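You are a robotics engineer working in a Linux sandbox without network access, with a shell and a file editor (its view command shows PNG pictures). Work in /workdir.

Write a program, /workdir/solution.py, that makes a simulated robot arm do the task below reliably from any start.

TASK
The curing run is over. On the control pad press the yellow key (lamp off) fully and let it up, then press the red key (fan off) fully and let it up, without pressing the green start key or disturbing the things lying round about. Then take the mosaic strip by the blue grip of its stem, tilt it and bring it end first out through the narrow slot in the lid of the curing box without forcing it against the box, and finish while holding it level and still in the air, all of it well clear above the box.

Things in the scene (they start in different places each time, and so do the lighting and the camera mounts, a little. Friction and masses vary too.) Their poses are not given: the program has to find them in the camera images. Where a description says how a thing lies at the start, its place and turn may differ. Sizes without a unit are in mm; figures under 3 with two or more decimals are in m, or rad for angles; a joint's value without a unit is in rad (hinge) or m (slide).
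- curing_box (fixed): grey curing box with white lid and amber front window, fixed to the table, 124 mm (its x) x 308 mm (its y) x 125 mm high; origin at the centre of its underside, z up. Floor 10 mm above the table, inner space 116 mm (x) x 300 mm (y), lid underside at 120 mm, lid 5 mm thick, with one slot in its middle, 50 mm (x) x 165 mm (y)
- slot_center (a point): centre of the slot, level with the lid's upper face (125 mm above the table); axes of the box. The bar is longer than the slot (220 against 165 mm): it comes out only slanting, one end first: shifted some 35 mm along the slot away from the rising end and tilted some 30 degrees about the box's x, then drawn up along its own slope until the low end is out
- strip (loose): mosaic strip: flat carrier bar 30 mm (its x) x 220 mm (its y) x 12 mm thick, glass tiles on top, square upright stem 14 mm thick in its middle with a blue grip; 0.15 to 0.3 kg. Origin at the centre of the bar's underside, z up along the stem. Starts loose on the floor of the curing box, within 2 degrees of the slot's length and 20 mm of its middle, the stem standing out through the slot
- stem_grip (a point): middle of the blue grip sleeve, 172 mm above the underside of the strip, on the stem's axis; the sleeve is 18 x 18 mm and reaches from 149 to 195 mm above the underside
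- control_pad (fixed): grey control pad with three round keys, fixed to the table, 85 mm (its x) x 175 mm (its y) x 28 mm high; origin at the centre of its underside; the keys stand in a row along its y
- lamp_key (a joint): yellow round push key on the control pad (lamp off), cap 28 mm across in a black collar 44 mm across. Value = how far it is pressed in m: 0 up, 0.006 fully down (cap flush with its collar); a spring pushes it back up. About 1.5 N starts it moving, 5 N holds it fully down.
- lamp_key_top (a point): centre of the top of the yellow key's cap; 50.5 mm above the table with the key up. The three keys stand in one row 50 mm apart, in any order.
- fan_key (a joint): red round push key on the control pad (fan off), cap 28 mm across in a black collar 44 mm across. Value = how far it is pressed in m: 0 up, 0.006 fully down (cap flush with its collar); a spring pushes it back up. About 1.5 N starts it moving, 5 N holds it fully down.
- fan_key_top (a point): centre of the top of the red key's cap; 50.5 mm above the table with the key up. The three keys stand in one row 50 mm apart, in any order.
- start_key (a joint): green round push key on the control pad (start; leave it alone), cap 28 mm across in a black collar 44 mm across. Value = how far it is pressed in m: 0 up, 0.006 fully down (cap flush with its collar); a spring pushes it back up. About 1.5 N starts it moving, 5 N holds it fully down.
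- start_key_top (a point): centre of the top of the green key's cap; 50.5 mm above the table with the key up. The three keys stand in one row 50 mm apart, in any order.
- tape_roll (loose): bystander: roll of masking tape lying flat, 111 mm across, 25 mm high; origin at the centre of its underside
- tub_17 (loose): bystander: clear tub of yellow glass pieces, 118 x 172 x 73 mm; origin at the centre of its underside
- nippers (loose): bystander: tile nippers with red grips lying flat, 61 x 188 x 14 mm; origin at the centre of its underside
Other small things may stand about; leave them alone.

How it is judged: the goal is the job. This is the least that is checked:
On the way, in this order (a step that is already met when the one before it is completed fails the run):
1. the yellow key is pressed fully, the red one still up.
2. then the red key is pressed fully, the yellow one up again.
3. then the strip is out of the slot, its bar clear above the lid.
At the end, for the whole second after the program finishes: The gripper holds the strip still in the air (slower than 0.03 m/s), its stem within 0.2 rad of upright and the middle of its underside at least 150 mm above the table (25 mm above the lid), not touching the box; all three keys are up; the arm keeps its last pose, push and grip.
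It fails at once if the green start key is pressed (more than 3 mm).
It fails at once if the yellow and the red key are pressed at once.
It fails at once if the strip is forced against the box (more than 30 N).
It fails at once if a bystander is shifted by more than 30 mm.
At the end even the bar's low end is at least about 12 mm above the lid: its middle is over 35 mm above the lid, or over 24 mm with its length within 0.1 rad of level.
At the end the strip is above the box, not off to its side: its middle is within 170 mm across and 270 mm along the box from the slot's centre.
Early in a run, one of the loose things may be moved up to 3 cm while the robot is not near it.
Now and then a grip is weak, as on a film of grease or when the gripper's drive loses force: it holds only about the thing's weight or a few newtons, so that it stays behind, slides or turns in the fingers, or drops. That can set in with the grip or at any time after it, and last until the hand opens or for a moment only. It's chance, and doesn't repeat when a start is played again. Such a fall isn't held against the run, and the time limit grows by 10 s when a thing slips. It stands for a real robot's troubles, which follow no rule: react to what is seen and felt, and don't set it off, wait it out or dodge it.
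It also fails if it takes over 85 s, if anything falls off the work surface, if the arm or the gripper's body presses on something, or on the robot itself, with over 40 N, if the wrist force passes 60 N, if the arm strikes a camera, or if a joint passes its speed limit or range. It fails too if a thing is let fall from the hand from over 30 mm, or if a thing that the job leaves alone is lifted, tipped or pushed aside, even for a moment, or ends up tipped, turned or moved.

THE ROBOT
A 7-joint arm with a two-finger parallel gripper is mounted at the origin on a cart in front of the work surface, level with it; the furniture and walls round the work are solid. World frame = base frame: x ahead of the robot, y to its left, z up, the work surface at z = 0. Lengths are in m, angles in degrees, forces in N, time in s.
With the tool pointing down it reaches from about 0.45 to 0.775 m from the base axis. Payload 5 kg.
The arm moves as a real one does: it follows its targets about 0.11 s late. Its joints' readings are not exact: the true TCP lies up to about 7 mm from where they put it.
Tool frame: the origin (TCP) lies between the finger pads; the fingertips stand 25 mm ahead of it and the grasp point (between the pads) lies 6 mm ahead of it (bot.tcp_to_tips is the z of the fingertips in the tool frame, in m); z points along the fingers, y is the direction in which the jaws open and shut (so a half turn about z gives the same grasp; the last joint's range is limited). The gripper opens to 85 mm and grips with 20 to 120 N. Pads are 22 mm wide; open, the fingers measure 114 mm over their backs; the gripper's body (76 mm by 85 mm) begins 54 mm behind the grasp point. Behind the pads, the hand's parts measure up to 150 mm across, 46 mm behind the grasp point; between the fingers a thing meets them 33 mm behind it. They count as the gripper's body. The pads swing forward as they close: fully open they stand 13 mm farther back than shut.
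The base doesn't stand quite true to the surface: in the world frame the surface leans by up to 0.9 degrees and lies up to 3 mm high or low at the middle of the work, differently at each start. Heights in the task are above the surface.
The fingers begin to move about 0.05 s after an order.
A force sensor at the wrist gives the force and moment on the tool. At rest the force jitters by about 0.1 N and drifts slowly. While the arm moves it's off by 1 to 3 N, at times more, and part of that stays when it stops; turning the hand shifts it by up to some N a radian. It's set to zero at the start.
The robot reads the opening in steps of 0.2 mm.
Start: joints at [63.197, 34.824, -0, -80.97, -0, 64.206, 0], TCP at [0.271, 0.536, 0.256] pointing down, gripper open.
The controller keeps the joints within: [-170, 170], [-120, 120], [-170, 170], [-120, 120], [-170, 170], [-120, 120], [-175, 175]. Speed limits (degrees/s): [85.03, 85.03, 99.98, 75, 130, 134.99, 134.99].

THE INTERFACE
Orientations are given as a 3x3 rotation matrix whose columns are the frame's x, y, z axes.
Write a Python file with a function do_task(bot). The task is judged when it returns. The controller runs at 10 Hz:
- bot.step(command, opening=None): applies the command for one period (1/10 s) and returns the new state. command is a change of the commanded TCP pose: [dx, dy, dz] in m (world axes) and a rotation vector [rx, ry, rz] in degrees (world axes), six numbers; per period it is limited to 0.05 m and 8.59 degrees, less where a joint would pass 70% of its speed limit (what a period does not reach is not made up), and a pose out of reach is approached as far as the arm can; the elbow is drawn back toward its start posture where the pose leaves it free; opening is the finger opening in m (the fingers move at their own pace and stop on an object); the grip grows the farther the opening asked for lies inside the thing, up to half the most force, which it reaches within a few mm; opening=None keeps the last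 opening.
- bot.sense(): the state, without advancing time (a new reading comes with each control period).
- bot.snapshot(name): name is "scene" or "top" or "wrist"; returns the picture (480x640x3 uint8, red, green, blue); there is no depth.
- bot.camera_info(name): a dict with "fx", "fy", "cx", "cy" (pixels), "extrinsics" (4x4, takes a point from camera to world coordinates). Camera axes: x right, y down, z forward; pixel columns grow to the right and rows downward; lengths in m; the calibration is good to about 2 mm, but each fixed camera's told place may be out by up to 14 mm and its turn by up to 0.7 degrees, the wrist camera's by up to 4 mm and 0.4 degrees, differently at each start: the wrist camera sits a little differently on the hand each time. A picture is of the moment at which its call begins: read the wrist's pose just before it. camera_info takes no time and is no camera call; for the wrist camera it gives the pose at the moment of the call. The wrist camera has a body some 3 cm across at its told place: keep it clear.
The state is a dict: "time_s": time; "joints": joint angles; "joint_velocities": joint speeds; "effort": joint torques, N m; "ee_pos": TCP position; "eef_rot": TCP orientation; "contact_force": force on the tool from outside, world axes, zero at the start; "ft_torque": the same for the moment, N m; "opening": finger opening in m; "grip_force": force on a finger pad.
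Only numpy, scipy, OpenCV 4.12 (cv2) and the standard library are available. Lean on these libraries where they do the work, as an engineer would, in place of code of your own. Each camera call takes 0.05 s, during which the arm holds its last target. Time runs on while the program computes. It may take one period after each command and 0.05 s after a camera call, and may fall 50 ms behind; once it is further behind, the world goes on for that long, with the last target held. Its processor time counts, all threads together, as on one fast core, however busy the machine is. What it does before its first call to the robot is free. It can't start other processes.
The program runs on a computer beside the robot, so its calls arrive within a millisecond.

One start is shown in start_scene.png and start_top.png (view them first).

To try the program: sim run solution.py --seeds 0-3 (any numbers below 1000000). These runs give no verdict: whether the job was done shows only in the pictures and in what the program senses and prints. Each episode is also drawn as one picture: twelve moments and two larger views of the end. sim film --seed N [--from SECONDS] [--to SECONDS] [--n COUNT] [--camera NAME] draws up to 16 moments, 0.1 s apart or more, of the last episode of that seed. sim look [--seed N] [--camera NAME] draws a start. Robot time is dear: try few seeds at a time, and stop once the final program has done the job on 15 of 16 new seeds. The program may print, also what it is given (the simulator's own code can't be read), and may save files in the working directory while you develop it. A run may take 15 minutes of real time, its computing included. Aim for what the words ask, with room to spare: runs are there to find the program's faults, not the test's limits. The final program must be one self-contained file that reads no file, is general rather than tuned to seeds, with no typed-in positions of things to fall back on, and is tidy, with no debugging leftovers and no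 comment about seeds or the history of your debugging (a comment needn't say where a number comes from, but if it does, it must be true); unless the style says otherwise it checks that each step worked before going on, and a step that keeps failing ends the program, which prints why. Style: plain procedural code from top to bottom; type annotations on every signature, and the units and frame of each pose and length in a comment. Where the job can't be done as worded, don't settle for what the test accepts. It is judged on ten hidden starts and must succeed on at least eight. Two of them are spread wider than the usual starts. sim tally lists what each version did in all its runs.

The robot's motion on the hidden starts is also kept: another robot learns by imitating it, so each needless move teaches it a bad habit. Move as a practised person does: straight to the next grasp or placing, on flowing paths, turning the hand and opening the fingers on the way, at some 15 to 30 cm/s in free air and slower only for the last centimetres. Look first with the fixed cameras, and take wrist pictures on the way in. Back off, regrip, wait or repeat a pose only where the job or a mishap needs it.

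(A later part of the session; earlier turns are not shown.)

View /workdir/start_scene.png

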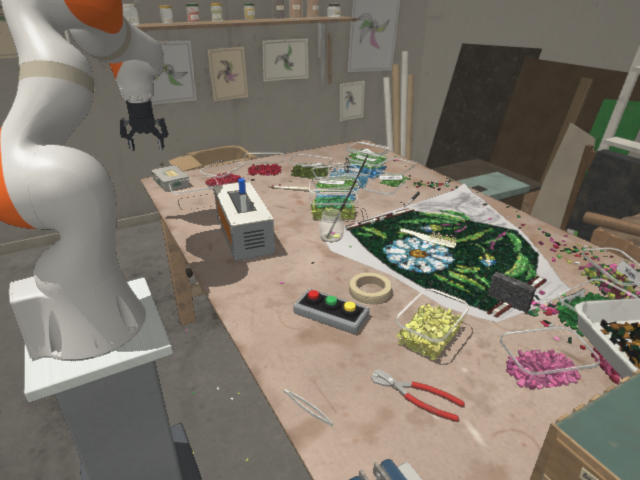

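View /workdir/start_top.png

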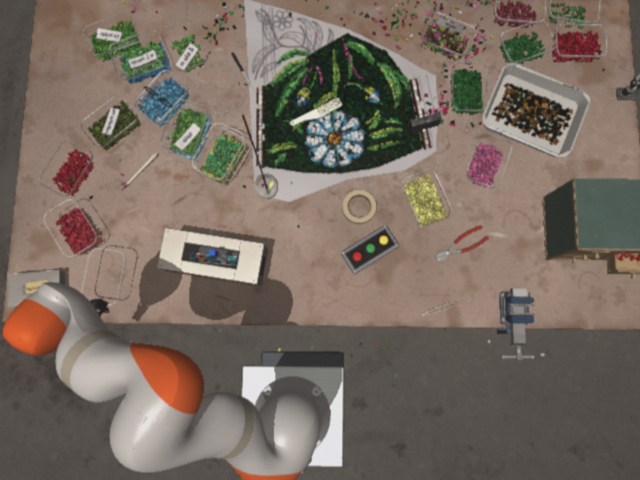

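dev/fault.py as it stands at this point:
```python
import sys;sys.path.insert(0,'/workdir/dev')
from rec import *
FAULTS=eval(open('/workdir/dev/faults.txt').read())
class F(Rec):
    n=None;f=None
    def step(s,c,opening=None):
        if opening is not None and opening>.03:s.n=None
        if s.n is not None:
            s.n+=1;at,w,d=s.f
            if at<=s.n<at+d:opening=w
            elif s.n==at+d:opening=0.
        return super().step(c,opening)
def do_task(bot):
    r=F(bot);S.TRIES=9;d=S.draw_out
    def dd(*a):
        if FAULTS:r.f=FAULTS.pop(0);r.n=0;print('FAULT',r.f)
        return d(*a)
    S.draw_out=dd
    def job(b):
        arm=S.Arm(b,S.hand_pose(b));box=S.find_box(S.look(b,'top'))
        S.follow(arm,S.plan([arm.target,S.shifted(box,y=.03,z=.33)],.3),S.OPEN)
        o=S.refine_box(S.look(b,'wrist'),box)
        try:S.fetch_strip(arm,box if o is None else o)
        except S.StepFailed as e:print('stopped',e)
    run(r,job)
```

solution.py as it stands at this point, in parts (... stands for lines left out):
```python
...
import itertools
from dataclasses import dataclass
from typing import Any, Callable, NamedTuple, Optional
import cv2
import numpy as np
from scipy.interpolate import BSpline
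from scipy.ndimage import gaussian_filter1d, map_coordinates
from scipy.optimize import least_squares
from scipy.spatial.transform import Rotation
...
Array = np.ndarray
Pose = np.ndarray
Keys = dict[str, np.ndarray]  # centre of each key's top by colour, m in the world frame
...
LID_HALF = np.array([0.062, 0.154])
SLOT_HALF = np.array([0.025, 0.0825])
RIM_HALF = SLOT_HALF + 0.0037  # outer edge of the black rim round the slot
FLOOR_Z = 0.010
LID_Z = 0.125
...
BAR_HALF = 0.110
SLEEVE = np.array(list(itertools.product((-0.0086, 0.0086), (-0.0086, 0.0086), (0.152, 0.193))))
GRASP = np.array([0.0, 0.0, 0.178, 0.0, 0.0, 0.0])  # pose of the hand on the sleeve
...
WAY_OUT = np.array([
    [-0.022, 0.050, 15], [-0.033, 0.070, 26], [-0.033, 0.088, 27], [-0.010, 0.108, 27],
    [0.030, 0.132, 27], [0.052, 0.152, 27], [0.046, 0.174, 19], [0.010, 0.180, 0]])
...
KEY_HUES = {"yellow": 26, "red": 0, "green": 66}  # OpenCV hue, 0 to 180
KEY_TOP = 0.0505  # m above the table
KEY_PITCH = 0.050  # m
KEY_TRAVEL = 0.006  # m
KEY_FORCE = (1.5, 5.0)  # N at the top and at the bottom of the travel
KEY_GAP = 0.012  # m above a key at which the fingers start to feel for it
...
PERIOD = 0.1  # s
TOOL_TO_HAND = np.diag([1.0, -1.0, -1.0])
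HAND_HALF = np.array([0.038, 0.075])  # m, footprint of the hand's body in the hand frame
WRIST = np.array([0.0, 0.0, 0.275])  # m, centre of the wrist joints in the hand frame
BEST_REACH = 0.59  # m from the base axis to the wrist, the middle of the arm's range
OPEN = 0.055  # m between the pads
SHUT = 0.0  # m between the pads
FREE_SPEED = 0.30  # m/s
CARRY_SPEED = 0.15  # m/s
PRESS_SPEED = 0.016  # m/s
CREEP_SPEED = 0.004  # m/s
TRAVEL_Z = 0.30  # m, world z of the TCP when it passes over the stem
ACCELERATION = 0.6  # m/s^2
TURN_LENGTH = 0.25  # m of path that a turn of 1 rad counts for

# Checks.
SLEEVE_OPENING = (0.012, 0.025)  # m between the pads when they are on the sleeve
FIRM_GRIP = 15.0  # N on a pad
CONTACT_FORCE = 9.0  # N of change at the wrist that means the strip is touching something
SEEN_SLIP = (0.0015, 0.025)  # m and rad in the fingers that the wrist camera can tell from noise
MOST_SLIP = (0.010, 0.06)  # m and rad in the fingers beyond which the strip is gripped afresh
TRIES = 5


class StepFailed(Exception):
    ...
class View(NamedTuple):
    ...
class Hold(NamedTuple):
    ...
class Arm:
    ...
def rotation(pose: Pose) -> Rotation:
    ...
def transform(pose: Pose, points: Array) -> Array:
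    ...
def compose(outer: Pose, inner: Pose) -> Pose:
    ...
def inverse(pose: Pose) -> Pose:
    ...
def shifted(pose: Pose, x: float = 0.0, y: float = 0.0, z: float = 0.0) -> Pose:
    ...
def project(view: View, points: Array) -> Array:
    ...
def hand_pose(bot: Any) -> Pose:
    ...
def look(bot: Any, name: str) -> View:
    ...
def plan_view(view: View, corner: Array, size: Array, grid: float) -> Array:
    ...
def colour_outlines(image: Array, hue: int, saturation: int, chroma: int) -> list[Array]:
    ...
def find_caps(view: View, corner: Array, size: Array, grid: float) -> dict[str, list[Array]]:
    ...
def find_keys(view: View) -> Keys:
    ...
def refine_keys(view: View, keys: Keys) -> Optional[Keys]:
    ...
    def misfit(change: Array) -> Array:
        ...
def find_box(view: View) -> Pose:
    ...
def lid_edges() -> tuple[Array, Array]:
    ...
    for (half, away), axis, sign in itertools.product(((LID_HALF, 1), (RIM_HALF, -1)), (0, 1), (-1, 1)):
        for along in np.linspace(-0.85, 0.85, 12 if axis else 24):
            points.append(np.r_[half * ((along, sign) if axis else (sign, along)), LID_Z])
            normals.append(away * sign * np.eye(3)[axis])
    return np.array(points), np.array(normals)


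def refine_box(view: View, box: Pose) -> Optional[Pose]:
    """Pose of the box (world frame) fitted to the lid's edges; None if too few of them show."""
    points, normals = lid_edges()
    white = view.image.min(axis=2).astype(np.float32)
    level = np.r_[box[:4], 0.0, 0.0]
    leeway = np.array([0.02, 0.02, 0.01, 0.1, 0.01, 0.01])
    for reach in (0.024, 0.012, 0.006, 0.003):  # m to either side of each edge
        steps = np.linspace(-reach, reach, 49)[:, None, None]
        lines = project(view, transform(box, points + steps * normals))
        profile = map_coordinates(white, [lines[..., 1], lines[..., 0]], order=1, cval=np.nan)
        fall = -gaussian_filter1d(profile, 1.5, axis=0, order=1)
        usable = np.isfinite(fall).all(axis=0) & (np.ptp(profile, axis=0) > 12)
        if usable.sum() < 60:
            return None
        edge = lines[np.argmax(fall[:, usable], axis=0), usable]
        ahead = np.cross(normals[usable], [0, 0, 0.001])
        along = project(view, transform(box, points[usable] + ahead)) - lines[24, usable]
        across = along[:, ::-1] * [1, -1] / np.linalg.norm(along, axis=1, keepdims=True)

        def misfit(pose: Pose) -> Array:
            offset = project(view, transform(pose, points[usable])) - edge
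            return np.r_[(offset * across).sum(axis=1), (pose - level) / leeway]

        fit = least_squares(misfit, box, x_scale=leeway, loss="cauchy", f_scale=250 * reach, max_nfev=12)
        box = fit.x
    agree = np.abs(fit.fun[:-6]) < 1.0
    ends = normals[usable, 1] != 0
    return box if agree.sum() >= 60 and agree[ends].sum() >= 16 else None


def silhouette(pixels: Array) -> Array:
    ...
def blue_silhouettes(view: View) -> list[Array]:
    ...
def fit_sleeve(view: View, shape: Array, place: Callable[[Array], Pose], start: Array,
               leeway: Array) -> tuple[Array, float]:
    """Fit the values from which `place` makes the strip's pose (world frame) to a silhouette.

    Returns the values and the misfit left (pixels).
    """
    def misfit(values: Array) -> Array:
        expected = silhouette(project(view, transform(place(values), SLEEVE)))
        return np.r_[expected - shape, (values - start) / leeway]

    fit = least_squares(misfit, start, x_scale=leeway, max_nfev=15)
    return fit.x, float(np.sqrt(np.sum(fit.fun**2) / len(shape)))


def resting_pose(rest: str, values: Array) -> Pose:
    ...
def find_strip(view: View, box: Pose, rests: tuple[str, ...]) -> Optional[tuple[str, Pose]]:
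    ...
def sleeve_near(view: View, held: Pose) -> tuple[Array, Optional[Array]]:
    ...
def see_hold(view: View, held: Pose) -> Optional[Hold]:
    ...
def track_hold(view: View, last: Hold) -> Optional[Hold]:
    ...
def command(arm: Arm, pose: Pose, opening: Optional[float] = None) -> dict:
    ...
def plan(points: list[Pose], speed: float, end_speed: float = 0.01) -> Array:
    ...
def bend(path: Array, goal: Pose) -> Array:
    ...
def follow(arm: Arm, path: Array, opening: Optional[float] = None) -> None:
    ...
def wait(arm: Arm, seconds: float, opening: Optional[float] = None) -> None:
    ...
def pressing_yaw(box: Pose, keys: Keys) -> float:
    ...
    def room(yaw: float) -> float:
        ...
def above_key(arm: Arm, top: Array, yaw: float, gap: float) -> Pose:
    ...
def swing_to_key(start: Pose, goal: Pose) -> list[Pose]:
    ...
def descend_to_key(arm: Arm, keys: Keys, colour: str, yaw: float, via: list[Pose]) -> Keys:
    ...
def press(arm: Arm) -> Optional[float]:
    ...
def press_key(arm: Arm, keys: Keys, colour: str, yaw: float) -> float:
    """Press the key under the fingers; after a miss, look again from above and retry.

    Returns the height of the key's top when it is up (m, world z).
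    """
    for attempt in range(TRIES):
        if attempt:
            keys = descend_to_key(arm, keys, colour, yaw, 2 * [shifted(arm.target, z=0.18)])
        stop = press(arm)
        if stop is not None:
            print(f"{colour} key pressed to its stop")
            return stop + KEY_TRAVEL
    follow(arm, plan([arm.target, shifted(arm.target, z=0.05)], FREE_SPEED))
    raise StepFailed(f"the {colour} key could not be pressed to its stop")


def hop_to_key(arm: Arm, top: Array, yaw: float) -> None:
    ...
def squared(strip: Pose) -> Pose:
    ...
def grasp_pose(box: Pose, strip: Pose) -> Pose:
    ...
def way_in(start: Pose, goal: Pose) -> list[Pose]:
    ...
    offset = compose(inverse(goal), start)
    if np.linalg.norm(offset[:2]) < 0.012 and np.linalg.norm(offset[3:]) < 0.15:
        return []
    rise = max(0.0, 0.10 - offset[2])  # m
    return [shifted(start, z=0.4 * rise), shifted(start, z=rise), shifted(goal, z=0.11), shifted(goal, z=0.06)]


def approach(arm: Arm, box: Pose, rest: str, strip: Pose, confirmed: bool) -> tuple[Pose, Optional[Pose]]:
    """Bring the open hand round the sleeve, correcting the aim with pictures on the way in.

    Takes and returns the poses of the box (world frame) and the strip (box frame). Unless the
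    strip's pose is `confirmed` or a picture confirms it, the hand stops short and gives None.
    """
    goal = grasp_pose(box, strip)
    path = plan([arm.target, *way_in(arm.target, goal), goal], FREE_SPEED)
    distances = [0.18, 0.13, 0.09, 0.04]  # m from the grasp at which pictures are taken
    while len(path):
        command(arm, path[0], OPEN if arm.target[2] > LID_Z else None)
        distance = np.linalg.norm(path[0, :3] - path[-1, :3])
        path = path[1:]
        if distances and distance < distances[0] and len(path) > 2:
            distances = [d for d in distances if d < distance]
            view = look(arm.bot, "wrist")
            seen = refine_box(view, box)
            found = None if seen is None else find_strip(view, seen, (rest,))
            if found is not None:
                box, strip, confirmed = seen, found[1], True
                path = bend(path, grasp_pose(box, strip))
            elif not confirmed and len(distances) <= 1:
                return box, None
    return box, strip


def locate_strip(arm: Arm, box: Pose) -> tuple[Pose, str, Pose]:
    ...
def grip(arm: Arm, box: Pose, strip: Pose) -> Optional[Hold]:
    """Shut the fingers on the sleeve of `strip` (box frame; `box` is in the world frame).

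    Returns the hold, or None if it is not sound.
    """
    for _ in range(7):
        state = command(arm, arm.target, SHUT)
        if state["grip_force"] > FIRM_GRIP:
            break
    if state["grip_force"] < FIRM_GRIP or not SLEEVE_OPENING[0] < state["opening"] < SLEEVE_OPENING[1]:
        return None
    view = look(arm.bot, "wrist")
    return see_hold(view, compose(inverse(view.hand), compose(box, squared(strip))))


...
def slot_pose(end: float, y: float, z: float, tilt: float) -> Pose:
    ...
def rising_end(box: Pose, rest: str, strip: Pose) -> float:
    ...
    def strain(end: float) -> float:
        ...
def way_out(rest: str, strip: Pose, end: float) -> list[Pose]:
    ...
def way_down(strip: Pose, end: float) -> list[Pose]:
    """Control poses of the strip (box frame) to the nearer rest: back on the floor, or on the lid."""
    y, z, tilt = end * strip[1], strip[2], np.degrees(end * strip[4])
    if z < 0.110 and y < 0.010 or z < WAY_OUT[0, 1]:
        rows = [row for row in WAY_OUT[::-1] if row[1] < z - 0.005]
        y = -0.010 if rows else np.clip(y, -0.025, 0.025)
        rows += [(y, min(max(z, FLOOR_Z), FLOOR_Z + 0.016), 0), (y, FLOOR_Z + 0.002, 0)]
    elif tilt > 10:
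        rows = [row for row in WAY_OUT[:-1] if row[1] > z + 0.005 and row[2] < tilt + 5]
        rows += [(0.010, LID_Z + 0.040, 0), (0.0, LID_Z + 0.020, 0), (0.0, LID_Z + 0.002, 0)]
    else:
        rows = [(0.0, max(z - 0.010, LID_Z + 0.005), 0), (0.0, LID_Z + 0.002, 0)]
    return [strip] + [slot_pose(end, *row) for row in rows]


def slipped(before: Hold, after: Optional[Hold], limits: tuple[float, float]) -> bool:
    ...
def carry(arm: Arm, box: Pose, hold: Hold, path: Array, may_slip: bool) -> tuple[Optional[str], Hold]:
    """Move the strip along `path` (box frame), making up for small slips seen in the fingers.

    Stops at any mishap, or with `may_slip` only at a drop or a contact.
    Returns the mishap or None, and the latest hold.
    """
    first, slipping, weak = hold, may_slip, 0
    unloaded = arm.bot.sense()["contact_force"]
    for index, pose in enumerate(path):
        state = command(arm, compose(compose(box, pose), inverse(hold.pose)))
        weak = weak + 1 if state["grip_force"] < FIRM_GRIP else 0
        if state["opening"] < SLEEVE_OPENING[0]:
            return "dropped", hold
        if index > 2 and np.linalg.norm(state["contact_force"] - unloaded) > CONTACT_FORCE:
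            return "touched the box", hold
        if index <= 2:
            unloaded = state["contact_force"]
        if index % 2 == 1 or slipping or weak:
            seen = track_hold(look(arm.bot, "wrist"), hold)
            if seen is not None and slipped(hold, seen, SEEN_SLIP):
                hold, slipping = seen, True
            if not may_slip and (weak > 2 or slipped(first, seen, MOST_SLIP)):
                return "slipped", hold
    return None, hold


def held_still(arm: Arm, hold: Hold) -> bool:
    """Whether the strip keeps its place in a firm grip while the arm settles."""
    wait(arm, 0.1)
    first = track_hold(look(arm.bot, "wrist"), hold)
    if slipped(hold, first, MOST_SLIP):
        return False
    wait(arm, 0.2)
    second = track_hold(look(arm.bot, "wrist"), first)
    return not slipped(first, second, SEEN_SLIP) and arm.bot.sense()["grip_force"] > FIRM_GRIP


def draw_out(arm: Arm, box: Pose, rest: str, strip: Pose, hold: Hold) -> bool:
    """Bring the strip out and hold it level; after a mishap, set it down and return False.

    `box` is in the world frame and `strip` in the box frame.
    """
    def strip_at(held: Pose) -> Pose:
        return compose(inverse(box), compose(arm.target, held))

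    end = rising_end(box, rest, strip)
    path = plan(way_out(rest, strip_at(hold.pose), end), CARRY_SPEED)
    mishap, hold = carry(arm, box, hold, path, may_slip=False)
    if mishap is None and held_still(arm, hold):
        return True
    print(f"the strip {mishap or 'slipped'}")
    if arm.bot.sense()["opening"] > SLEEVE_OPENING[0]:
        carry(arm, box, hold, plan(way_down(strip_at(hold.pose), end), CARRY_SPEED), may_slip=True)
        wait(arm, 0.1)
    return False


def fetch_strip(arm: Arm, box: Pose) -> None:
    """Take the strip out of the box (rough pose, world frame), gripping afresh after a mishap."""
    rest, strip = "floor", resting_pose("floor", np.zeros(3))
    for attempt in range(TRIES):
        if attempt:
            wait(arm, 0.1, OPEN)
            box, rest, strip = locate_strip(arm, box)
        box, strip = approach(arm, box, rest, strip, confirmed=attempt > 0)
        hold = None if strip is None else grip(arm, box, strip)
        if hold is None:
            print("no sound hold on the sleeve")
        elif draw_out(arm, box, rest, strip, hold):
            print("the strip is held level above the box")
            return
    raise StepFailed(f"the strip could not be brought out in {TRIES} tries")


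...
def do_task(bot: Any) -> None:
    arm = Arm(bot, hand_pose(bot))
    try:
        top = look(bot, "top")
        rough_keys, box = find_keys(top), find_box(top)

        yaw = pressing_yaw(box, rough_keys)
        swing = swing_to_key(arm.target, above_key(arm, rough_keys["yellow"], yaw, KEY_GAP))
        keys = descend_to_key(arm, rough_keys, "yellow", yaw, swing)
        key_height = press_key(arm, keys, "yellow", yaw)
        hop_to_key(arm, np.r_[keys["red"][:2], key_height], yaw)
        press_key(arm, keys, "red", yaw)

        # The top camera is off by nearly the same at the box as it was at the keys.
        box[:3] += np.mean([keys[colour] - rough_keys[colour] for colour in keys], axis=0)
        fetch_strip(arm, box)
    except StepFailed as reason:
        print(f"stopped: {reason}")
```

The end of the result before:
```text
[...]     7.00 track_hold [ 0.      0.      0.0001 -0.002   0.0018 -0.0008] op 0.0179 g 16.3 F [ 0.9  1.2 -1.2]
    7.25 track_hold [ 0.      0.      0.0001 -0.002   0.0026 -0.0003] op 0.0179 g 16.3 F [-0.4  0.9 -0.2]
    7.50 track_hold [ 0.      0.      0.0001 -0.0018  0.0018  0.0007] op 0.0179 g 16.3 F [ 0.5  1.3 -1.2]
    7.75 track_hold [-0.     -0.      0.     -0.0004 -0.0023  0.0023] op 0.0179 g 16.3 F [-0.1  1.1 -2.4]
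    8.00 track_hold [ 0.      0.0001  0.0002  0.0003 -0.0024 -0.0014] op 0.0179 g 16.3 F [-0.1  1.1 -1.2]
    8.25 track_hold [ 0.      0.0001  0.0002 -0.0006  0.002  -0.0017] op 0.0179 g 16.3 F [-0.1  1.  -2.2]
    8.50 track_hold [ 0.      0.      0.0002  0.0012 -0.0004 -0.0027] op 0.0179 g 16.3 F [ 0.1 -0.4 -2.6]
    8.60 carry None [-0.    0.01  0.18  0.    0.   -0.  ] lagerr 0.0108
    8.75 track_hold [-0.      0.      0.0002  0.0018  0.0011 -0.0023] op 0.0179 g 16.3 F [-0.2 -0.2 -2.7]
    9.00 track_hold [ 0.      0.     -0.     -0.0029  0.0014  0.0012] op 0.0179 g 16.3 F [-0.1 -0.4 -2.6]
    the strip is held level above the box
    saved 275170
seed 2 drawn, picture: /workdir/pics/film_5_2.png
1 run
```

```bash
cd /workdir; echo "[(12,.028,2),(17,.028,2),(1,.0183,99),(8,.0183,99),(20,.028,2),(26,.028,2)]" > dev/faults.txt; sim run dev/fault.py --seeds 2
```

```text
seed 2: stopped at 25.90 s: the program stopped with an error, or used up its computing time (25.9 s, 0.05 s of it while the program computed)
  peaks (forces smoothed over 0.04 s; joint_speed as a share of its limit): {'wrist_N': 5.71, 'joint_speed': 0.57}
  printed:
    Traceback (most recent call last):
      File "/workdir/dev/fault.py", line 25, in do_task
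        run(r,job)
        ~~~^^^^^^^
      File "/workdir/dev/rec.py", line 36, in run
        pickle.dump((r.views,r.log),open(f'/workdir/dev/r_{key}.pkl','wb'));print('saved',key)
        ~~~~~~~~~~~^^^^^^^^^^^^^^^^^^^^^^^^^^^^^^^^^^^^^^^^^^^^^^^^^^^^^^^^
    OSError: [Errno 27] File too large
    4.30 approach [ 0.5805  0.2131  0.003  -0.1281  0.0122 -0.0143] [ 0.0012  0.009   0.01   -0.0269  0.      0.    ] boxshift [-0.0003 -0.0004 -0.0005  0.0007]
    4.75 see_hold [-0.001  -0.0014 -0.1771  0.     -0.0002  0.0003]
    FAULT (12, 0.028, 2)
    6.25 track_hold [-0.0001 -0.0022 -0.005  -0.0033 -0.0035  0.0121] op 0.0277 g 0.0 F [-0.6 -2.2  0.8]
    6.40 track_hold [-0.      0.0047 -0.0323 -0.003  -0.1413  0.0385] op 0.0280 g 0.0 F [-1.  -0.4  0.8]
    6.40 carry slipped [-0.0067 -0.0281  0.0598 -0.0049  0.3292  0.0402] lagerr 0.0079
    the strip slipped
    6.55 track_hold None op 0.0146 g 0.0 F [ 0.1 -0.  -0. ]
    6.65 carry dropped [-0.0044 -0.0255  0.0554 -0.0032  0.2944  0.0266] lagerr 0.0220
    7.10 find_strip ('floor', array([-0.0086, -0.0328,  0.01  ,  0.0455,  0.    ,  0.    ]))
    7.35 find_strip ('floor', array([-0.0097, -0.0328,  0.01  ,  0.0119,  0.    ,  0.    ]))
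    9.30 approach [ 0.5817  0.213   0.0029 -0.1293  0.0122 -0.0207] [-0.0067 -0.0329  0.01    0.0023  0.      0.    ] boxshift [-0.0008  0.0025 -0.0002  0.0032]
    9.75 see_hold [-0.0012 -0.0015 -0.1773  0.     -0.0002  0.0003]
    FAULT (17, 0.028, 2)
    11.90 track_hold [-0.     -0.0025 -0.0065 -0.0001  0.      0.0044] op 0.0277 g 0.0 F [-2.4  0.8 -0.5]
    12.05 track_hold [-0.     -0.0018 -0.0191 -0.0012 -0.086   0.0063] op 0.0280 g 0.4 F [-0.3  0.1  0.5]
    12.05 carry slipped [-0.0011  0.0296  0.1153 -0.0017  0.3835  0.0071] lagerr 0.0081
    the strip slipped
    12.20 track_hold [ 0.      0.0041 -0.0048 -0.006  -0.0783  0.0016] op 0.0176 g 55.9 F [ 0.3 -0.7 -2.1]
    12.35 track_hold [ 0.     -0.0003  0.0001  0.0026  0.0269 -0.0037] op 0.0172 g 59.2 F [-0.5 -0.2 -1.3]
    14.45 carry None [ 0.     0.     0.127 -0.     0.     0.   ] lagerr 0.0006
    14.90 find_strip ('lid', array([-0.0016,  0.0007,  0.125 ,  0.0002,  0.    ,  0.    ]))
    15.15 find_strip ('lid', array([-0.0014,  0.0008,  0.125 , -0.0122,  0.    ,  0.    ]))
    16.00 approach [ 0.5818  0.2131  0.0038 -0.1303  0.0154 -0.0177] [-0.0013  0.0007  0.125  -0.0162  0.      0.    ] boxshift [-0.     -0.0001  0.0003  0.    ]
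    16.45 see_hold [-0.0009 -0.0014 -0.1779  0.     -0.0001  0.0003]
    FAULT (1, 0.0183, 99)
    16.60 track_hold [ 0.     -0.0001 -0.0006 -0.0007  0.0053 -0.0003] op 0.0183 g 0.0 F [-0.5 -0.5  0.3]
    16.75 track_hold [-0.     -0.0001 -0.004   0.0002  0.0069  0.0038] op 0.0183 g 0.0 F [-1.  -0.7  1.1]
    16.90 track_hold [ 0.0001 -0.     -0.009  -0.0021  0.0004 -0.0022] op 0.0183 g 0.0 F [-1.  -1.   3.7]
    16.90 carry slipped [-0.0016 -0.0007  0.1397 -0.002   0.0003 -0.0021] lagerr 0.0084
    the strip slipped
    17.05 track_hold [-0.     -0.0001 -0.0133  0.0027  0.002   0.0066] op 0.0183 g 0.3 F [-0.4 -0.7  0.6]
    17.20 track_hold [-0.      0.     -0.0001 -0.0006 -0.0005  0.0006] op 0.0183 g 0.2 F [-1.  -0.7 -0.2]
    17.35 track_hold [-0.      0.0001 -0.0059  0.0009 -0.0013  0.015 ] op 0.0183 g 0.3 F [-0.5 -0.1  0.5]
    17.50 track_hold [-0.     -0.0001  0.0017 -0.0006  0.0032  0.0025] op 0.0183 g 0.1 F [-0.3 -0.8 -0.6]
    17.65 track_hold [-0.      0.0001 -0.0028 -0.0012 -0.0034  0.014 ] op 0.0183 g 0.3 F [-0.4 -1.   0.6]
    17.65 carry None [-0.0029 -0.0006  0.1242 -0.0015 -0.0033  0.0139] lagerr 0.0015
    18.10 find_strip ('lid', array([-0.0012, -0.0004,  0.125 ,  0.004 ,  0.    ,  0.    ]))
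    18.35 find_strip ('lid', array([-0.0014, -0.0002,  0.125 ,  0.0038,  0.    ,  0.    ]))
    19.10 approach [ 0.5827  0.2135  0.0035 -0.13    0.0159 -0.0262] [ 0.0002 -0.0002  0.125  -0.0014  0.      0.    ] boxshift [ 0.0011 -0.0001  0.0004 -0.0005]
    19.55 see_hold [-0.0009 -0.0015 -0.1782  0.     -0.0001  0.0003]
    FAULT (8, 0.0183, 99)
    20.55 track_hold [-0.     -0.0003 -0.0043  0.0009  0.0081  0.0029] op 0.0183 g 0.0 F [-0.3 -0.4  0.1]
    20.70 track_hold [-0.     -0.0051 -0.0537 -0.0031 -0.0308  0.0214] op 0.0183 g 0.0 F [0.2 0.7 0. ]
    20.70 carry slipped [-0.0045 -0.0128  0.1265 -0.0034 -0.0308  0.0214] lagerr 0.0036
    the strip slipped
    20.85 track_hold [-0.     -0.0003 -0.0013  0.001   0.0001  0.0114] op 0.0183 g 0.0 F [-0.5 -0.4  0.1]
    21.00 track_hold [-0.     -0.0017 -0.005  -0.0003  0.003   0.0108] op 0.0183 g 0.0 F [-0.2 -0.1  0.3]
    21.15 track_hold [ 0.     -0.0022 -0.0053  0.0035 -0.0099 -0.0019] op 0.0183 g 0.0 F [-1.2 -0.6  0.4]
    21.30 track_hold [-0.     -0.0022 -0.0025  0.0008 -0.0126  0.0243] op 0.0183 g 0.0 F [-0.6  0.8  0.1]
    21.45 track_hold [ 0.     -0.0047 -0.0028  0.0034  0.0025 -0.0184] op 0.0183 g 0.0 F [-1.1 -0.5  0.2]
    21.60 track_hold [-0.     -0.0023 -0.0012  0.0015 -0.0173  0.0178] op 0.0183 g 0.0 F [-0.7 -0.2  0.2]
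    21.60 carry None [-0.0045 -0.0066  0.126   0.0015 -0.0173  0.0179] lagerr 0.0074
    22.05 find_strip ('lid', array([-0.0021, -0.0088,  0.125 ,  0.0182,  0.    ,  0.    ]))
    22.35 find_strip ('lid', array([-0.001 , -0.0083,  0.125 ,  0.0173,  0.    ,  0.    ]))
    23.95 approach [ 0.5814  0.2134  0.0027 -0.1297  0.0159 -0.0129] [-0.0026 -0.0079  0.125   0.0068  0.      0.    ] boxshift [-0.0015 -0.0002 -0.0008 -0.0012]
    24.40 see_hold [-0.0009 -0.0014 -0.1767  0.     -0.0001  0.0003]
    FAULT (20, 0.028, 2)
    25.50 carry None [-0.0035 -0.0092  0.18    0.      0.     -0.    ] lagerr 0.0013
    the strip is held level above the box
seed 2 drawn, picture: /workdir/pics/film_6_2.png
1 run
```

```bash
cd /workdir; python3 - <<'E'
s=open('solution.py').read()
def rep(a,b,n=1):
    global s
    assert s.count(a)>=1,a
    s=s.replace(a,b)
rep('''def refine_box(view: View, box: Pose) -> Optional[Pose]:
    """Pose of the box (world frame) fitted to the lid's edges; None if too few of them show."""
''','''def refine_box(view: View, box: Pose, keep_turn: bool) -> Optional[Pose]:
    """Pose of the box (world frame) fitted to the lid's edges; None if too few of them show.

    With `keep_turn` the box is already well known and only its position is touched up.
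    """
''')
rep('''    leeway = np.array([0.02, 0.02, 0.01, 0.1, 0.01, 0.01])
    for reach in (0.024, 0.012, 0.006, 0.003):  # m to either side of each edge
''','''    leeway = np.array([0.02, 0.02, 0.01, 0.1, 0.01, 0.01])  # m and rad
    free = 3 if keep_turn else 6
    for reach in (0.024, 0.012, 0.006, 0.003)[2 * keep_turn:]:  # m to either side of each edge
''')
rep('''        def misfit(pose: Pose) -> Array:
            offset''','''        def misfit(values: Array) -> Array:
            pose = np.r_[values, box[free:]]
            offset''')
rep('''        fit = least_squares(misfit, box, x_scale=leeway, loss="cauchy", f_scale=250 * reach, max_nfev=12)
        box = fit.x
''','''        fit = least_squares(misfit, box[:free], x_scale=leeway[:free], loss="cauchy",
                            f_scale=250 * reach, max_nfev=12)
        box = np.r_[fit.x, box[free:]]
''')
a=s.index('def approach'); b=s.index('def grip(')
s=s[:a]+'''def approach(arm: Arm, box: Pose, rest: str, strip: Pose, known: bool) -> tuple[Pose, Optional[Pose]]:
    """Bring the open hand round the sleeve, correcting the aim with pictures on the way in.

    Takes and returns the poses of the box (world frame) and the strip (box frame). If these
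    are not yet `known` and no picture confirms them, the hand stops short and the strip is None.
    """
    goal = grasp_pose(box, strip)
    path = plan([arm.target, *way_in(arm.target, goal), goal], FREE_SPEED)
    distances = [0.18, 0.13, 0.09, 0.04]  # m from the grasp at which pictures are taken
    confirmed = known
    while len(path):
        command(arm, path[0], OPEN if arm.target[2] > LID_Z else None)
        distance = np.linalg.norm(path[0, :3] - path[-1, :3])
        path = path[1:]
        if distances and distance < distances[0] and len(path) > 2:
            distances = [d for d in distances if d < distance]
            view = look(arm.bot, "wrist")
            seen = refine_box(view, box, keep_turn=known)
            box = box if seen is None else seen
            found = find_strip(view, box, (rest,)) if known or seen is not None else None
            if found is not None:
                strip, confirmed = found[1], True
            elif not confirmed and len(distances) <= 1:
                return box, None
            path = bend(path, grasp_pose(box, strip))
    return box, strip


def locate_strip(arm: Arm, box: Pose, box_known: bool) -> tuple[Pose, str, Pose]:
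    """Find the strip once it lies still, from where the hand is or else from above the box.

    Returns the box's pose (world frame), how the strip rests, and its pose (box frame).
    """
    for y in (None, 0.0, 0.08, -0.08):  # m, box frame
        if y is not None:
            lookout = shifted(box, y=y, z=0.38)
            follow(arm, plan([arm.target, np.r_[arm.target[:2], lookout[2], arm.target[3:]], lookout],
                             FREE_SPEED))
        last = None
        for _ in range(5):
            wait(arm, 0.2, OPEN)
            view = look(arm.bot, "wrist")
            seen = refine_box(view, box, keep_turn=box_known)
            if seen is None and not box_known:
                break
            box = box if seen is None else seen
            found = find_strip(view, box, ("floor", "lid", "leaning"))
            if found and last and np.linalg.norm(found[1][:3] - last[1][:3]) < 0.002:
                return box, *found
            last = found
    raise StepFailed("the strip is not seen standing in or on the box, so it cannot be taken by its grip")


'''+s[b:]
rep('''    for _ in range(7):
        state = command(arm, arm.target, SHUT)''','''    arm.idle_force = arm.bot.sense()["contact_force"]
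    for _ in range(7):
        state = command(arm, arm.target, SHUT)''')
rep('''world frame


# ---------------------------------------------------------------- geometry''','''world frame
    idle_force: Array  # N, world frame: what the wrist sensor last read with nothing in the hand


# ---------------------------------------------------------------- geometry''')
rep("Arm(bot, hand_pose(bot))","Arm(bot, hand_pose(bot), np.zeros(3))")
a=s.index('    first, slipping, weak = hold'); b=s.index('def held_still')
s=s[:a]+'''    first, slipping, weak = hold, may_slip, 0
    load = np.linalg.norm(arm.bot.sense()["contact_force"] - arm.idle_force)
    for index, pose in enumerate(path):
        state = command(arm, compose(compose(box, pose), inverse(hold.pose)))
        last_load, load = load, np.linalg.norm(state["contact_force"] - arm.idle_force)
        weak = weak + 1 if state["grip_force"] < FIRM_GRIP else 0
        if state["opening"] < SLEEVE_OPENING[0]:
            return "dropped", hold
        if load > max(CONTACT_FORCE, last_load):
            return "touched the box", hold
        if index % 2 == 1 or slipping or weak:
            seen = track_hold(look(arm.bot, "wrist"), hold)
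            if seen is not None and slipped(hold, seen, SEEN_SLIP):
                hold, slipping = seen, True
            if transform(hold.pose, SLEEVE)[:, 2].max() < -arm.bot.tcp_to_tips:
                return "dropped", hold
            if not may_slip and (weak > 2 or slipped(first, seen, MOST_SLIP)):
                return "slipped", hold
    return None, hold


'''+s[b:]
rep('''    if arm.bot.sense()["opening"] > SLEEVE_OPENING[0]:
''','''    if mishap != "dropped" and arm.bot.sense()["opening"] > SLEEVE_OPENING[0]:
''')
rep('''    for attempt in range(TRIES):
        if attempt:
            wait(arm, 0.1, OPEN)
            box, rest, strip = locate_strip(arm, box)
        box, strip = approach(arm, box, rest, strip, confirmed=attempt > 0)
''','''    for attempt in range(TRIES):
        if attempt:
            box, rest, strip = locate_strip(arm, box, box_known=strip is not None)
        box, strip = approach(arm, box, rest, strip, known=attempt > 0)
''')
rep("CONTACT_FORCE = 9.0  # N of change at the wrist that","CONTACT_FORCE = 12.0  # N at the wrist that")
rep("FLOOR_Z + 0.002","FLOOR_Z + RELEASE_GAP");rep("LID_Z + 0.002","LID_Z + RELEASE_GAP")
rep('''
# Keys.''','''RELEASE_GAP = 0.003  # m above the floor or the lid at which a strip being set down is let go

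# Keys.''')
open('solution.py','w').write(s)
E
sed -i 's/pickle.dump((r.views,r.log)/pickle.dump((r.views[-55:],r.log)/' dev/rec.py; sed -i "s/S.Arm(b,S.hand_pose(b))/S.Arm(b,S.hand_pose(b),np.zeros(3))/; s/'wrist'),box)/'wrist'),box,False)/" dev/fault.py
echo "[(14,.04,4),(16,.04,4),(11,.04,4),(12,.04,4)]" > dev/faults.txt; sim run dev/fault.py --seeds 3;  echo "[(20,.04,4),(12,.04,4),(10,.04,4)]" > dev/faults.txt; sim run dev/fault.py --seeds 4
```

```text
seed 3: ran (30.79 s, 0.09 s of it while the program computed)
  peaks (forces smoothed over 0.04 s; joint_speed as a share of its limit): {'wrist_N': 4.23, 'joint_speed': 0.53}
  printed:
    3.80 approach [ 0.4743  0.2084  0.0004  0.3625  0.0037 -0.0228] [-0.0021 -0.0026  0.01    0.0037  0.      0.    ] boxshift [ 0.     -0.0004  0.0001  0.0004]
    4.25 see_hold [-0.0007 -0.001  -0.1771 -0.      0.      0.0002]
    FAULT (14, 0.04, 4)
    4.50 track_hold [ 0.      0.0001  0.0003 -0.0002  0.0023 -0.0001] op 0.0177 g 22.5 F [-0.1 -0.4 -1.3]
    4.75 track_hold [ 0.      0.0001  0.0001  0.0002  0.0031 -0.0005] op 0.0177 g 22.3 F [ 1.4 -2.5 -1.2]
    5.00 track_hold [ 0.      0.      0.0001  0.0006  0.0026 -0.0003] op 0.0177 g 22.3 F [ 1.2 -3.4 -2.1]
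    5.25 track_hold [ 0.      0.0002  0.0001  0.001  -0.     -0.0019] op 0.0177 g 22.3 F [ 1.5 -4.5 -1.6]
    5.50 track_hold [ 0.      0.      0.0001 -0.0009  0.0024  0.0019] op 0.0177 g 22.3 F [ 0.8 -2.9 -2.4]
    5.75 track_hold [ 0.      0.      0.0001  0.0003  0.0029 -0.0016] op 0.0177 g 22.3 F [ 0.7 -0.7 -0.7]
    6.00 track_hold [-0.     -0.0024 -0.0094  0.0005 -0.0121  0.0081] op 0.0311 g 0.0 F [-1.8  0.7  0.6]
    6.15 track_hold None op 0.0400 g 0.0 F [-0.9 -0.2  1. ]
    6.15 carry slipped [-0.      0.0013  0.1144  0.      0.4712 -0.    ] lagerr 0.0088
    the strip slipped
    6.30 track_hold None op 0.0400 g 0.0 F [-0.3  0.   0.4]
    6.45 track_hold None op 0.0400 g 0.0 F [-0.  -0.   0.1]
    6.60 track_hold None op 0.0266 g 0.0 F [-0.1  0.7  1.7]
    6.70 carry dropped [-0.      0.0339  0.1371  0.      0.4676 -0.    ] lagerr 0.0100
    7.05 find_strip ('floor', array([ 0.0011, -0.0297,  0.01  ,  0.0098,  0.    ,  0.    ]))
    7.30 find_strip ('floor', array([ 0.001 , -0.0297,  0.01  ,  0.002 ,  0.    ,  0.    ]))
    9.05 approach [ 0.4744  0.2082  0.0006  0.3625  0.0037 -0.0228] [ 0.001  -0.0303  0.01    0.0398  0.      0.    ] boxshift [-0.0008  0.0023  0.0009  0.    ]
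    9.50 see_hold [-0.0007 -0.001  -0.1771 -0.      0.      0.0002]
    FAULT (16, 0.04, 4)
    11.50 track_hold [ 0.     -0.0025 -0.0058 -0.001  -0.003  -0.0021] op 0.0306 g 0.0 F [-3.8  1.6  2.7]
    11.60 carry touched the box [-0.      0.0263  0.1308 -0.      0.4712  0.    ] lagerr 0.0125
    the strip touched the box
    11.75 track_hold [ 0.     -0.0086 -0.0227  0.0003 -0.0927 -0.0022] op 0.0400 g 0.3 F [ 0.2  0.3 -0.5]
    11.90 track_hold [ 0.      0.0007 -0.0045 -0.002  -0.0545  0.0024] op 0.0400 g 0.3 F [ 1.4 -0.8  2. ]
    12.05 track_hold None op 0.0266 g 0.0 F [-0.1 -0.7  0.5]
    12.15 carry dropped [-0.      0.0463  0.1553  0.      0.4252 -0.    ] lagerr 0.0188
    12.50 find_strip ('floor', array([ 0.0024, -0.0353,  0.01  ,  0.007 ,  0.    ,  0.    ]))
    12.75 find_strip ('floor', array([ 0.0008, -0.0324,  0.01  ,  0.0012,  0.    ,  0.    ]))
    13.00 find_strip ('floor', array([ 0.0018, -0.0322,  0.01  ,  0.0121,  0.    ,  0.    ]))
    14.90 approach [ 0.4744  0.2082  0.0006  0.3625  0.0037 -0.0228] [ 0.0023 -0.0329  0.01    0.0073  0.      0.    ] boxshift [-0.0008  0.0022  0.0012  0.    ]
    15.35 see_hold [-0.0007 -0.001  -0.177  -0.      0.      0.0001]
    FAULT (11, 0.04, 4)
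    16.35 track_hold [ 0.      0.0001 -0.0003 -0.0009  0.0016  0.0016] op 0.0179 g 13.7 F [ 0.8 -3.1 -2. ]
    16.60 track_hold [ 0.      0.0001 -0.0027  0.0009 -0.0018  0.0036] op 0.0172 g 63.2 F [ 0.4 -2.  -1.7]
    16.75 track_hold [-0.     -0.0026 -0.0069 -0.0003  0.0002  0.0062] op 0.0305 g 0.0 F [ 1.3 -1.3 -1.9]
    16.90 track_hold [ 0.0002  0.0132 -0.0337 -0.0041 -0.1664  0.01  ] op 0.0400 g 0.0 F [-0.4  0.3  0.6]
    16.90 carry dropped [-0.0016 -0.0319  0.0517 -0.0059  0.3013  0.0127] lagerr 0.0077
    the strip dropped
    17.15 find_strip ('floor', array([ 0.0007, -0.0341,  0.01  ,  0.0279,  0.    ,  0.    ]))
    17.40 find_strip ('floor', array([ 0.0006, -0.0342,  0.01  ,  0.0354,  0.    ,  0.    ]))
    19.45 approach [ 0.4744  0.2081  0.0007  0.3625  0.0037 -0.0228] [ 0.001  -0.0355  0.01    0.0091  0.      0.    ] boxshift [-0.0006  0.0026  0.0014  0.    ]
    19.90 see_hold [-0.0006 -0.001  -0.1772 -0.      0.0001  0.0001]
    FAULT (12, 0.04, 4)
    21.40 track_hold [-0.     -0.0023 -0.0063  0.0007 -0.0089  0.0035] op 0.0306 g 0.0 F [-0.3 -0.4  1.6]
    21.55 track_hold None op 0.0400 g 0.0 F [-1.7  0.8  1.3]
    21.55 carry slipped [-0.     -0.0217  0.0972  0.      0.4708 -0.    ] lagerr 0.0084
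    the strip slipped
    21.70 track_hold None op 0.0400 g 0.0 F [ 0.3 -0.1  0.3]
    21.85 track_hold None op 0.0400 g 0.0 F [ 1.1 -0.6 -0.5]
    22.00 track_hold None op 0.0266 g 0.0 F [ 0.4  0.2 -1.9]
    22.10 carry dropped [-0.     -0.0308  0.0699  0.      0.4199 -0.    ] lagerr 0.0288
    22.45 find_strip ('floor', array([ 0.001 , -0.032 ,  0.01  ,  0.0367,  0.    ,  0.    ]))
    22.70 find_strip ('floor', array([ 0.0006, -0.0321,  0.01  ,  0.0386,  0.    ,  0.    ]))
    24.70 approach [ 0.4744  0.2081  0.0006  0.3625  0.0037 -0.0228] [ 0.001  -0.0331  0.01    0.0412  0.      0.    ] boxshift [-0.0005  0.0024  0.0013  0.    ]
    25.15 see_hold [-0.0006 -0.001  -0.1769 -0.      0.      0.0001]
    29.00 carry None [-0.    0.01  0.18 -0.    0.    0.  ] lagerr 0.0108
    the strip is held level above the box
    saved 267062
seed 3 drawn, picture: /workdir/pics/film_7_3.png
1 run
seed 4: ran (25.82 s, 0.07 s of it while the program computed)
  peaks (forces smoothed over 0.04 s; joint_speed as a share of its limit): {'wrist_N': 5.49, 'joint_speed': 0.47}
  printed:
    4.00 approach [ 0.5434  0.2025 -0.0002  0.0812 -0.0005 -0.0025] [ 0.0005 -0.0055  0.01   -0.0348  0.      0.    ] boxshift [-0.0003 -0.0008 -0.      0.0008]
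    4.45 see_hold [-0.0003 -0.0009 -0.1775  0.     -0.0001  0.0004]
    FAULT (20, 0.04, 4)
    6.95 track_hold [-0.0001 -0.0018 -0.0052 -0.0054 -0.0145  0.0219] op 0.0306 g 0.1 F [0.8 3.  2.8]
    7.10 track_hold [-0.      0.0012 -0.0354  0.0031 -0.0758  0.0073] op 0.0400 g 0.0 F [-0.9  1.4  1.1]
    7.10 carry slipped [-0.0005  0.0476  0.1272  0.0015  0.3022  0.0063] lagerr 0.0160
    the strip slipped
    7.25 track_hold None op 0.0400 g 0.0 F [-0.   0.8  0.6]
    7.40 track_hold None op 0.0400 g 0.0 F [-0.   0.4  0.8]
    7.55 track_hold None op 0.0266 g 0.0 F [0.3 0.5 2. ]
    7.65 carry dropped [-0.0001  0.0407  0.1598  0.0004  0.2723  0.0017] lagerr 0.0207
    8.00 find_strip ('leaning', array([ 0.0013,  0.0101,  0.0736, -0.0077,  0.617 ,  0.    ]))
    8.25 find_strip ('leaning', array([ 0.0014,  0.0101,  0.0736, -0.0087,  0.617 ,  0.    ]))
    10.35 approach [ 0.5439  0.2015 -0.0005  0.0812 -0.0005 -0.0025] [-0.004   0.0137  0.0748  0.0426  0.6301  0.    ] boxshift [-0.0007 -0.0012 -0.0005  0.    ]
    10.80 see_hold [ 0.0035 -0.0009 -0.1778 -0.0001 -0.0002 -0.    ]
    FAULT (12, 0.04, 4)
    12.30 track_hold [-0.0001 -0.0026 -0.0066  0.0034 -0.0055  0.005 ] op 0.0306 g 0.0 F [-1.4  2.   0.9]
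    12.45 track_hold None op 0.0400 g 0.0 F [0.1 1.4 1.4]
    12.45 carry slipped [-0.      0.0409  0.1696  0.      0.3075 -0.    ] lagerr 0.0244
    the strip slipped
    12.60 track_hold None op 0.0400 g 0.0 F [-0.1  1.4  0.4]
    12.75 track_hold None op 0.0400 g 0.0 F [-0.7  1.2  0.4]
    12.90 track_hold None op 0.0266 g 0.0 F [0.2 1.2 0.6]
    13.00 carry dropped [-0.      0.0249  0.1652 -0.      0.1579 -0.    ] lagerr 0.0481
    13.35 find_strip ('leaning', array([ 0.0008,  0.0029,  0.0714, -0.0182,  0.5924,  0.    ]))
    13.60 find_strip ('leaning', array([-0.0001,  0.0026,  0.0713, -0.0093,  0.5916,  0.    ]))
    15.90 approach [ 0.5439  0.2015 -0.0005  0.0812 -0.0005 -0.0025] [-0.0045  0.0065  0.0725  0.0342  0.6044  0.    ] boxshift [-0.0004 -0.0016 -0.0005  0.    ]
    16.35 see_hold [ 0.0023 -0.0009 -0.1782 -0.0001 -0.0001  0.    ]
    FAULT (10, 0.04, 4)
    17.60 track_hold [-0.     -0.0027 -0.0068  0.0033 -0.002   0.0041] op 0.0306 g 0.0 F [0.3 2.  1.6]
    17.75 track_hold [-0.      0.0028 -0.0347 -0.001  -0.0913  0.0089] op 0.0400 g 0.0 F [1.2 1.5 2.7]
    17.75 carry dropped [-0.0016  0.0477  0.1236 -0.0014  0.3159  0.0097] lagerr 0.0172
    the strip dropped
    18.00 find_strip ('leaning', array([-0.0007,  0.0218,  0.0777,  0.0126,  0.6625,  0.    ]))
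    18.25 find_strip ('leaning', array([ 0.0003,  0.0108,  0.0739, -0.0015,  0.6194,  0.    ]))
    18.50 find_strip ('leaning', array([ 0.0005,  0.0071,  0.0727, -0.0034,  0.6063,  0.    ]))
    18.75 find_strip ('leaning', array([ 0.0005,  0.0071,  0.0727, -0.0034,  0.6065,  0.    ]))
    20.85 approach [ 0.544   0.2015 -0.0003  0.0812 -0.0005 -0.0025] [-0.0033  0.0102  0.0737  0.035   0.6174  0.    ] boxshift [-0.0003 -0.0011 -0.0002  0.    ]
    21.30 see_hold [ 0.0023 -0.0008 -0.1783 -0.0001 -0.0002 -0.    ]
    24.05 carry None [-0.    0.01  0.18 -0.    0.   -0.  ] lagerr 0.0047
    the strip is held level above the box
    saved 306427
seed 4 drawn, picture: /workdir/pics/film_8_4.png
1 run
```

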